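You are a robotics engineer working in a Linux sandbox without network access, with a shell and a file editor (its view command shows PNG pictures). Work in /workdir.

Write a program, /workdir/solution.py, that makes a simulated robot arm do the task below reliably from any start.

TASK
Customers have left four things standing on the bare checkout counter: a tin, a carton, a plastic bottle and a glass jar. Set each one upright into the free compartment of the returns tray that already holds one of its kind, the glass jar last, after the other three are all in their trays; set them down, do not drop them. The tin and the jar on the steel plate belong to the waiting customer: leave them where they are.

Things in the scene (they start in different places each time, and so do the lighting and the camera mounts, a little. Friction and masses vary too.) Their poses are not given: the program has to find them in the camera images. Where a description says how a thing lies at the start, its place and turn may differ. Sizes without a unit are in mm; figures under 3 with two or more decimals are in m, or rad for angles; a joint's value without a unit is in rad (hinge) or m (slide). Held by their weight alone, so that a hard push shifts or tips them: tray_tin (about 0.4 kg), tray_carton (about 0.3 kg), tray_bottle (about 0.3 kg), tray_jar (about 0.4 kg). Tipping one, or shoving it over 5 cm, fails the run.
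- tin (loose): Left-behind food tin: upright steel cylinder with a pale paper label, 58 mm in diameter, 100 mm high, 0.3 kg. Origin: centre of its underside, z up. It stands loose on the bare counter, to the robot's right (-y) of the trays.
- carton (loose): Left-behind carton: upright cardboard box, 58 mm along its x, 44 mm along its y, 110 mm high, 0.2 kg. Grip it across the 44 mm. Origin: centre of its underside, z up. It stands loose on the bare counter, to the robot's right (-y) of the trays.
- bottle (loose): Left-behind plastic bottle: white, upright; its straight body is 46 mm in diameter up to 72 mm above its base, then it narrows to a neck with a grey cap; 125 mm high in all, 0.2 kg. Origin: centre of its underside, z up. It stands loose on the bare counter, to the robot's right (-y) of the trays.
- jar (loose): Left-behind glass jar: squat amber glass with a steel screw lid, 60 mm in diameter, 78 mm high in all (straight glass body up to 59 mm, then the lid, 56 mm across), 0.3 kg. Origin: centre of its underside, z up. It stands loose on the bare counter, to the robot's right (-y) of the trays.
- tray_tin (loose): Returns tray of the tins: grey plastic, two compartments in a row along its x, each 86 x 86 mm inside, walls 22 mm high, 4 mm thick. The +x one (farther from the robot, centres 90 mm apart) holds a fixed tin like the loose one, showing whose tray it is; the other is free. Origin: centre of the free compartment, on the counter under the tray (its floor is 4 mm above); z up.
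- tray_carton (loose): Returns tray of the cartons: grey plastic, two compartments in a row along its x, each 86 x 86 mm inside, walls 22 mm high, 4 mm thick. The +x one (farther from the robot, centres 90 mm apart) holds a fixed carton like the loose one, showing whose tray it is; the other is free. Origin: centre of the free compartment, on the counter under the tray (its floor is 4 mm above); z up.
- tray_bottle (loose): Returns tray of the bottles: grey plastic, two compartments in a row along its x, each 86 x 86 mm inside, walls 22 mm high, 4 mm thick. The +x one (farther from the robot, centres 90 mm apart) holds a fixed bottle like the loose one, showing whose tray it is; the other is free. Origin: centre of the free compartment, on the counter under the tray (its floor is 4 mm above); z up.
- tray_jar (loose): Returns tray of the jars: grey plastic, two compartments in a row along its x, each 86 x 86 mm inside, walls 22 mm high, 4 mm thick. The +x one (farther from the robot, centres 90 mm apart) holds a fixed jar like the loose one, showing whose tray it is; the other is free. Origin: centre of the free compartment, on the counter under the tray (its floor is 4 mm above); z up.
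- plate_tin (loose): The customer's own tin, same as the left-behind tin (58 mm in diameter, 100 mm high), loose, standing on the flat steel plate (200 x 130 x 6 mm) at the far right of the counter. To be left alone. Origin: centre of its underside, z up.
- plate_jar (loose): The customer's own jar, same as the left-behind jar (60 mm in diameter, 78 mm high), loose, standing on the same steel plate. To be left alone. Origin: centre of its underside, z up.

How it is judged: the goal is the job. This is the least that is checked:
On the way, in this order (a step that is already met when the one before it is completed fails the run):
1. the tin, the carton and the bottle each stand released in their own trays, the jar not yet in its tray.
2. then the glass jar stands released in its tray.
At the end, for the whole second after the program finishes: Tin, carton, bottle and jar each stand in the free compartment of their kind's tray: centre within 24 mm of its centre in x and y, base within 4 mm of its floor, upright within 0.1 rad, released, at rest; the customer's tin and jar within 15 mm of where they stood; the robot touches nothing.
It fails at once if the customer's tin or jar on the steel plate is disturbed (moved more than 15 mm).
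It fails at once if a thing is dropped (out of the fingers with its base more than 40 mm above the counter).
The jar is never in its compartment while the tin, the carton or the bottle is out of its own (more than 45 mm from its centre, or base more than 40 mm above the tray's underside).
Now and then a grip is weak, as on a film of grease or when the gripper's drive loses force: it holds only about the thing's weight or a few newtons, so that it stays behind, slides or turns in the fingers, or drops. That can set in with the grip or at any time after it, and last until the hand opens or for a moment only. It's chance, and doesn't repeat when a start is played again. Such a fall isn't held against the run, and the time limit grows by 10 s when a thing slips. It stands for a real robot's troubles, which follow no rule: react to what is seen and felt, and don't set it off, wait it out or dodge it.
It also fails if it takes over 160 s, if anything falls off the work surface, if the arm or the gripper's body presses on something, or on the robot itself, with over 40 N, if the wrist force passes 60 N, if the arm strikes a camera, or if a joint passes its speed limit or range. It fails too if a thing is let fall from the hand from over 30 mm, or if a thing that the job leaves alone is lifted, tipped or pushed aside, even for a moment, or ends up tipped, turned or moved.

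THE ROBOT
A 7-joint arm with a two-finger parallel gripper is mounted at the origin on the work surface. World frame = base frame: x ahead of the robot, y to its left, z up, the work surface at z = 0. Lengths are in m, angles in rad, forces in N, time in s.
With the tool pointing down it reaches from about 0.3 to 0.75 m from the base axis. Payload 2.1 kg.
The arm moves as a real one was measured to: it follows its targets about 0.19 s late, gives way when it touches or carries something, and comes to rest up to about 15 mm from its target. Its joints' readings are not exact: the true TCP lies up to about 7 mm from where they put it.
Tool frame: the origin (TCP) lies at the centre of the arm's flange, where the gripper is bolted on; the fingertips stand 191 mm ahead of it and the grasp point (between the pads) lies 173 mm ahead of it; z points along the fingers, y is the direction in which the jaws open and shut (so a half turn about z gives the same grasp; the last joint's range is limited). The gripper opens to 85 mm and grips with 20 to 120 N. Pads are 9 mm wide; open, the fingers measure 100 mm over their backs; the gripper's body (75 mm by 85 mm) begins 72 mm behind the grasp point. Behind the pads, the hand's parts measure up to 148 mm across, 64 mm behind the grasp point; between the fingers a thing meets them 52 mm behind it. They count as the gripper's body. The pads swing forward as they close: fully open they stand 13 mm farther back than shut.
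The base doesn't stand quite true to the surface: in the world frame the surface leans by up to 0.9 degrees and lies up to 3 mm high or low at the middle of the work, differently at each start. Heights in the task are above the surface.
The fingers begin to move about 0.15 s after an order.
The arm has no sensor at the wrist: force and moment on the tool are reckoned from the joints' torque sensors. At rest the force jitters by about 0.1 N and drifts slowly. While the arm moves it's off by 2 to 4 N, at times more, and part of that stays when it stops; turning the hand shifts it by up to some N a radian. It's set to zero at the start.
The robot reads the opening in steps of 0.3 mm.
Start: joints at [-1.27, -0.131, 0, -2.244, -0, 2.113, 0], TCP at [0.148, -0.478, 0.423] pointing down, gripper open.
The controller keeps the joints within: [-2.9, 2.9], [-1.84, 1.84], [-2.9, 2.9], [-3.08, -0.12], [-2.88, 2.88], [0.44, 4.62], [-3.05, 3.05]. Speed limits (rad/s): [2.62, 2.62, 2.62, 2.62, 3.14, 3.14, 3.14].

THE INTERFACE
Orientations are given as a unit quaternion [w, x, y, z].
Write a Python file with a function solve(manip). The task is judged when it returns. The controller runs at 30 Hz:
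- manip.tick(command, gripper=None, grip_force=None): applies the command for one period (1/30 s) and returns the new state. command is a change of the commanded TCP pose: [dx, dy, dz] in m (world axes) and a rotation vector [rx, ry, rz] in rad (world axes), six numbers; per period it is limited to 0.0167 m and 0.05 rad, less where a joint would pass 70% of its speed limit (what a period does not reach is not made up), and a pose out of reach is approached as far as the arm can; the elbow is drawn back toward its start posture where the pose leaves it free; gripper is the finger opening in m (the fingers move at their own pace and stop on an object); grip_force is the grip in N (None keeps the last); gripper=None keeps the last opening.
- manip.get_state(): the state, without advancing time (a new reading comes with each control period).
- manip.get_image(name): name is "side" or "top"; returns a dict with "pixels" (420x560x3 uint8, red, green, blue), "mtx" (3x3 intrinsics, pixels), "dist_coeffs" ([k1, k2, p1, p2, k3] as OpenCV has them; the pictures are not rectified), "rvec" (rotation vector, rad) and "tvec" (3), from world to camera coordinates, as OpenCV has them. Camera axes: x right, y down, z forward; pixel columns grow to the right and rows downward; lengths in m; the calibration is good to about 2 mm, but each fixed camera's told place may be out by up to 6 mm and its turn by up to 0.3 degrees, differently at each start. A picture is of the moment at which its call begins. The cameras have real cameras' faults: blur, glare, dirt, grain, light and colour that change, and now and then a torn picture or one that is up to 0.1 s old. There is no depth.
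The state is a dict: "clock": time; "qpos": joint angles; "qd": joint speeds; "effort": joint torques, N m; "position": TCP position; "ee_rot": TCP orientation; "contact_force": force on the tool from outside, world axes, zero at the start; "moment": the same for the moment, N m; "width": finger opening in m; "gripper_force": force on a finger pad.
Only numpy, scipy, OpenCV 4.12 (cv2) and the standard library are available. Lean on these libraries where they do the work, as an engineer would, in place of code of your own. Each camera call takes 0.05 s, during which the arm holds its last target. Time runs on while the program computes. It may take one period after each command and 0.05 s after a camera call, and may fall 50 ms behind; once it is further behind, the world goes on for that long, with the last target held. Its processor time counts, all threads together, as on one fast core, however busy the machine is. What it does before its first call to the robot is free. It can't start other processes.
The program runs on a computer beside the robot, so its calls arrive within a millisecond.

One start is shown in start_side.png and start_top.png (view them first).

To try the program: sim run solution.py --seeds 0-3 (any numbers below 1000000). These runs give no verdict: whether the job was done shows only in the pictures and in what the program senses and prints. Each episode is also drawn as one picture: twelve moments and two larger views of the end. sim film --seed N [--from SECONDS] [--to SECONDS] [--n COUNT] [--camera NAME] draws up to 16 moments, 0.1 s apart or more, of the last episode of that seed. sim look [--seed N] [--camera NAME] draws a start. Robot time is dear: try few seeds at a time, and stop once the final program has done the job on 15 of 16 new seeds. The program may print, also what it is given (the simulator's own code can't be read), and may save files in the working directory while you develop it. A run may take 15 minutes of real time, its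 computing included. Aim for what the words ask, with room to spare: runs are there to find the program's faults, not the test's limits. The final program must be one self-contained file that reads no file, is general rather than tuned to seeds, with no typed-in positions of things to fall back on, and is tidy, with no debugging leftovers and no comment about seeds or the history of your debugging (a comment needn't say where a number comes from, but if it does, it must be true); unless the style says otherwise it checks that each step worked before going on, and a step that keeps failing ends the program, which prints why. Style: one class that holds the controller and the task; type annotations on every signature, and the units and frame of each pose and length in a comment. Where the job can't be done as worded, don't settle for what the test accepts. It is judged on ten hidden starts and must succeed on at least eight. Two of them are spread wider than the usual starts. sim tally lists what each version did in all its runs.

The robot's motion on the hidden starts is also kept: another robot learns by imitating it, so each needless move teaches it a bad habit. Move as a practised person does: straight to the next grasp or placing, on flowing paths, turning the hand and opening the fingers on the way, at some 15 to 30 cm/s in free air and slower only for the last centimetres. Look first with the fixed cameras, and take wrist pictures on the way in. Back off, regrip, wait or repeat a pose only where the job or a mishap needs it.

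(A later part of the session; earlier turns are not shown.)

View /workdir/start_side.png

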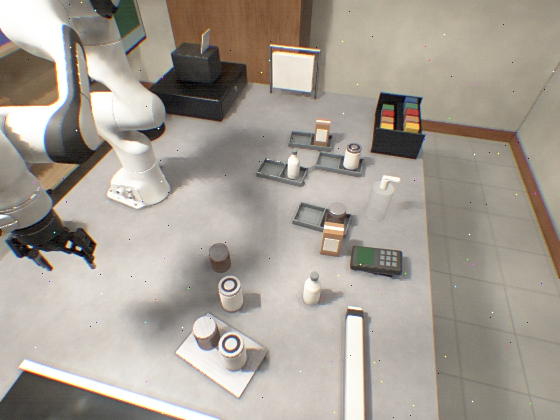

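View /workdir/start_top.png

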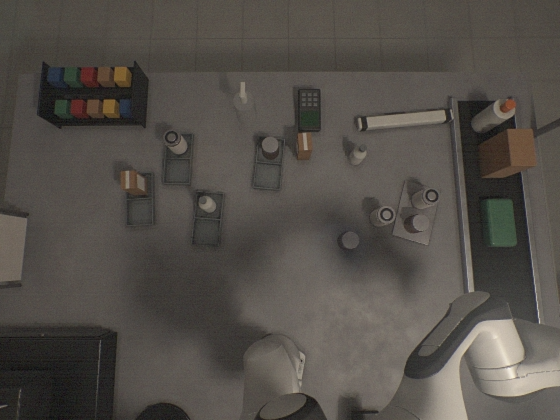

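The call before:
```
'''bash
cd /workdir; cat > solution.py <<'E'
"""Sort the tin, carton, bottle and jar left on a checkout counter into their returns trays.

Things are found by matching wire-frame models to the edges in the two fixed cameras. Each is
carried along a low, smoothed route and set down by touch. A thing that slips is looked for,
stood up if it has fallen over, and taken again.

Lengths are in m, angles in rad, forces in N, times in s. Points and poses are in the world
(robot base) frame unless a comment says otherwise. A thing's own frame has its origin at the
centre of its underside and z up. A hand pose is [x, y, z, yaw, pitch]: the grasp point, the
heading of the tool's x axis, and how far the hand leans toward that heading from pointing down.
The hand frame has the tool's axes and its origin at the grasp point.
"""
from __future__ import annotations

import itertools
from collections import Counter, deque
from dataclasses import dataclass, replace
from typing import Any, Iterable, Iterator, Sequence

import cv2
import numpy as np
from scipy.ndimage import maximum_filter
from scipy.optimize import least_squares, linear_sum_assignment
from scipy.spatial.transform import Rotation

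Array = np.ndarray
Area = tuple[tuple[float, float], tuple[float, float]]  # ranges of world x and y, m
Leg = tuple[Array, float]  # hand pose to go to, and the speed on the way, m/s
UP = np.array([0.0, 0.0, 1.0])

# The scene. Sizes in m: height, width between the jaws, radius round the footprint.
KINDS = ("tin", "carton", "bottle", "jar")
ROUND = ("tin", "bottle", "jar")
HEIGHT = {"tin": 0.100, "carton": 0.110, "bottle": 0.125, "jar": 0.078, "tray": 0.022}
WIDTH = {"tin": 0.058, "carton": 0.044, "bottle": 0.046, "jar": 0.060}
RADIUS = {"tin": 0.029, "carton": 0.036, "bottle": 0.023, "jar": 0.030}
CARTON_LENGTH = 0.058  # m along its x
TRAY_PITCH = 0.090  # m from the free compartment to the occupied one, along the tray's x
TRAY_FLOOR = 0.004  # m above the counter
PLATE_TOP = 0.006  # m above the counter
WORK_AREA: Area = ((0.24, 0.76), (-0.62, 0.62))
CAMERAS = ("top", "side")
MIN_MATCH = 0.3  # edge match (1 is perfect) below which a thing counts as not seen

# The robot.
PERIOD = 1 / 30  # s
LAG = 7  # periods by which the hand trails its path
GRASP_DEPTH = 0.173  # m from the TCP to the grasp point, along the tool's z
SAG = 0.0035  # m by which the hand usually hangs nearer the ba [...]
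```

```text
seed 11: ran (35.29 s, 0.34 s of it while the program computed)
  peaks (forces smoothed over 0.04 s; joint_speed as a share of its limit): {'wrist_N': 11.44, 'joint_speed': 0.4}
  printed:
    carton t4.7 ok1 room 45 op 85 yaw -0.20 pitch 0.00 err [ 2.5 -0.8 -1.9] off [-1.6 -3.4 -2.6] w 43.1
        letgo t7.3 [ 0.7  0.  -1.4] F 8.2 w 43.1
          confirm carton True [ 0.7 -0.9] 0.84
    tin t10.5 ok1 room 29 op 85 yaw 0.45 pitch 0.00 err [ 0.9 -0.8 -0.3] off [-1.3 -2.7 -2.7] w 56.7
        letgo t14.3 [ 2.1 -1.8  0.3] F 5.9 w 56.7
          confirm tin True [ 5.3 -4.9] 0.82
    bottle t19.1 ok1 room 92 op 85 yaw 0.00 pitch 0.00 err [ 1.7 -0.5  0.7] off [-2.1 -3.2 -2. ] w 43.4
        letgo t22.8 [ 2.5  0.5 -0.8] F 8.2 w 43.4
          confirm bottle True [ 3.8 -0.4] 0.74
    jar t26.8 ok1 room 95 op 85 yaw 0.00 pitch 0.00 err [2.  0.2 2.5] off [-1.2 -3.  -1.5] w 58.1
        letgo t32.0 [ 2.5 -1.  -3. ] F 6.0 w 58.1
          confirm jar True [ 3.  -4.6] 0.85
    DONE
    logs2/19512282.pkl
seed 12: ran (39.4 s, 0.22 s of it while the program computed)
  peaks (forces smoothed over 0.04 s; joint_speed as a share of its limit): {'wrist_N': 12.79, 'joint_speed': 0.3}
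  printed:
    bottle t5.2 ok1 room 38 op 85 yaw 0.00 pitch 0.00 err [ 1.4 -0.9 -0.7] off [-1.3 -0.8 -0.7] w 43.9
        letgo t9.6 [ 3.6 -1.6 -5.6] F 5.9 w 43.9
          confirm bottle True [6.3 0.2] 0.71
    tin t14.7 ok1 room 38 op 85 yaw 0.00 pitch 0.00 err [ 2.4 -0.1  2.4] off [-1.1  0.7  0.1] w 57.0
        letgo t18.6 [ 0.8 -0.4 -3.8] F 5.3 w 57.0
          confirm tin True [ 3.9 -1.8] 0.91
    carton t22.9 ok1 room 22 op 85 yaw 0.25 pitch 0.00 err [ 2.  -0.7  1.2] off [-1.5  0.4  0.3] w 43.1
        letgo t26.1 [ 0.1  0.9 -1.4] F 6.4 w 43.1
          confirm carton False [0.1 0.9] 0.0
          confirm carton True [-1.7  1.4] 0.82
    jar t32.7 ok1 room 25 op 85 yaw 0.00 pitch 0.00 err [1.7 0.2 0.1] off [-2.9 -1.7 -0.5] w 58.4
    jar t32.7 ok1 room 25 op 85 yaw 0.00 pitch 0.00 err [1.7 0.2 0.1] off [-2.9 -1.7 -0.5] w 58.4
        letgo t36.2 [ 1.8  0.3 -2.6] F 5.9 w 58.4
          confirm jar True [4.5 2.5] 0.93
    DONE
    logs2/19529406.pkl
seed 13: ran (38.39 s, 0.28 s of it while the program computed)
  peaks (forces smoothed over 0.04 s; joint_speed as a share of its limit): {'wrist_N': 11.85, 'joint_speed': 0.46}
  printed:
    bottle t4.4 ok1 room 73 op 85 yaw 0.15 pitch 0.00 err [ 3.  -0.9  0.2] off [-8.8 -3.   0.7] w 41.7
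        letgo t8.6 [ 2.8 -1.6 -0.9] F 5.2 w 41.7
          confirm bottle True [7.3 6.4] 0.43
    tin t13.5 ok1 room 30 op 85 yaw 0.00 pitch 0.00 err [ 2.8 -0.2  1.5] off [-8.8 -3.   0.7] w 55.3
        letgo t16.9 [ 2.2  0.5 -0.8] F 7.8 w 55.3
          confirm tin True [3.5 3.6] 0.89
    carton t20.8 ok1 room 80 op 85 yaw 0.04 pitch 0.00 err [ 2.6 -1.8  0.1] off [-8.8 -3.   0.7] w 43.1
        letgo t25.0 [ 1.5  0.7 -1.1] F 6.9 w 43.1
          confirm carton True [5.5 4.2] 0.75
    jar t29.5 ok1 room 59 op 85 yaw 0.00 pitch 0.00 err [2.6 0.5 3.6] off [-8.8 -3.   0.7] w 56.7
        letgo t35.1 [ 1.9 -0.6  1. ] F 5.7 w 56.7
          confirm jar True [5.4 5.2] 0.84
    DONE
    logs2/19515542.pkl
seed 14: ran (35.83 s, 0.21 s of it while the program computed)
  peaks (forces smoothed over 0.04 s; joint_speed as a share of its limit): {'wrist_N': 12.59, 'joint_speed': 0.45}
  printed:
    bottle t4.8 ok1 room 78 op 85 yaw -0.15 pitch 0.00 err [ 3.1 -2.4  0.2] off [-2.3 -0.9 -0.7] w 43.9
        letgo t8.2 [ 2.   1.6 -4.1] F 6.8 w 43.9
          confirm bottle True [2.  4.2] 0.71
    tin t11.6 ok1 room 32 op 85 yaw 0.75 pitch 0.00 err [ 2.7 -1.3  2. ] off [-2.5 -0.4 -0.4] w 57.0
        letgo t15.7 [ 2.2  0.6 -1.2] F 6.3 w 57.0
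          confirm tin True [1.3 0.6] 0.9
    carton t19.2 ok1 room 41 op 85 yaw -0.21 pitch 0.00 err [ 2.1 -0.6  0.8] off [-3.6 -1.2 -0.6] w 43.1
        letgo t23.4 [ 1.9  0.8 -2.5] F 7.6 w 43.1
          confirm carton True [4.2 1.7] 0.89
    jar t27.6 ok1 room 93 op 85 yaw 0.00 pitch 0.00 err [ 1.1 -0.8 -0.4] off [-3.7 -1.  -0.5] w 58.4
        letgo t32.5 [ 2.  -1.   2.2] F 6.3 w 58.4
          confirm jar True [3.4 1.7] 0.88
    DONE
    logs2/19506677.pkl
seed 15: ran (35.21 s, 0.33 s of it while the program computed)
  peaks (forces smoothed over 0.04 s; joint_speed as a share of its limit): {'wrist_N': 11.91, 'joint_speed': 0.32}
  printed:
    tin t4.5 ok1 room 26 op 85 yaw 0.45 pitch 0.00 err [ 0.5  0.5 -1. ] off [-3.2 -1.8 -0.9] w 57.0
        letgo t8.0 [ 2.6 -0.4  1.1] F 8.7 w 57.0
          confirm tin True [ 6.2 -2.2] 0.9
    carton t11.6 ok1 room 48 op 85 yaw 0.16 pitch 0.00 err [ 0.8 -0.6  0. ] off [-3.8 -1.6 -0.4] w 43.6
        letgo t14.2 [0.9 0.3 0.9] F 7.9 w 43.4
          confirm carton True [2.7 0.3] 0.85
    bottle t17.9 ok1 room 52 op 85 yaw 0.15 pitch 0.00 err [ 2.1 -0.6  1.3] off [-3.5 -1.  -0.1] w 43.9
        letgo t22.4 [2.8 1.1 1.1] F 11.6 w 43.9
          confirm bottle True [ 7.7 -1.2] 0.79
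    jar t27.0 ok1 room 52 op 85 yaw 0.15 pitch 0.00 err [2.5 0.3 1.5] off [-3.8 -1.5  0. ] w 58.1
        letgo t32.0 [ 2.4 -1.3  4.7] F 6.7 w 58.1
          confirm jar True [ 5.5 -2.2] 0.86
    DONE
    logs2/19618836.pkl
seed 16: ran (37.12 s, 0.27 s of it while the program computed)
  peaks (forces smoothed over 0.04 s; joint_speed as a share of its limit): {'wrist_N': 12.91, 'joint_speed': 0.31}
  printed:
    carton t5.0 ok1 room 43 op 85 yaw -0.08 pitch 0.00 err [ 5.3  1.4 -0.2] off [-0.6 -4.2 -3.9] w 43.1
        letgo t9.2 [ 2.5 -1.2 -0.2] F 7.6 w 43.1
          confirm carton True [2.1 6.3] 0.82
    bottle t14.4 ok1 room 102 op 85 yaw 0.00 pitch 0.00 err [3.5 1.2 0.6] off [-0.8 -5.4 -4.1] w 43.6
        letgo t17.9 [ 1.   0.6 -1.4] F 5.0 w 43.6
          confirm bottle True [ 5.  -1.2] 0.74
    tin t22.1 ok1 room 131 op 85 yaw 0.00 pitch 0.00 err [ 2.6 -0.7  0.5] off [-1.4 -7.1 -2.7] w 57.0
        letgo t26.9 [ 3.  -0.3 -1.7] F 7.3 w 57.0
          confirm tin True [ 7.4 -0.3] 0.78
    jar t30.6 ok1 room 48 op 85 yaw 0.15 pitch 0.00 err [ 1.5 -0.5  1.7] off [-0.7 -5.7  0.2] w 58.4
        letgo t33.9 [ 1.5  0.4 -0.4] F 5.3 w 58.4
          confirm jar True [5.  0.4] 0.88
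    DONE
    logs2/19621049.pkl
seed 11 drawn, picture: /workdir/pics/film_44_11.png
seed 12 drawn, picture: /workdir/pics/film_44_12.png
seed 13 drawn, picture: /workdir/pics/film_44_13.png
seed 14 drawn, picture: /workdir/pics/film_44_14.png
seed 15 drawn, picture: /workdir/pics/film_44_15.png
seed 16 drawn, picture: /workdir/pics/film_44_16.png
6 run
```

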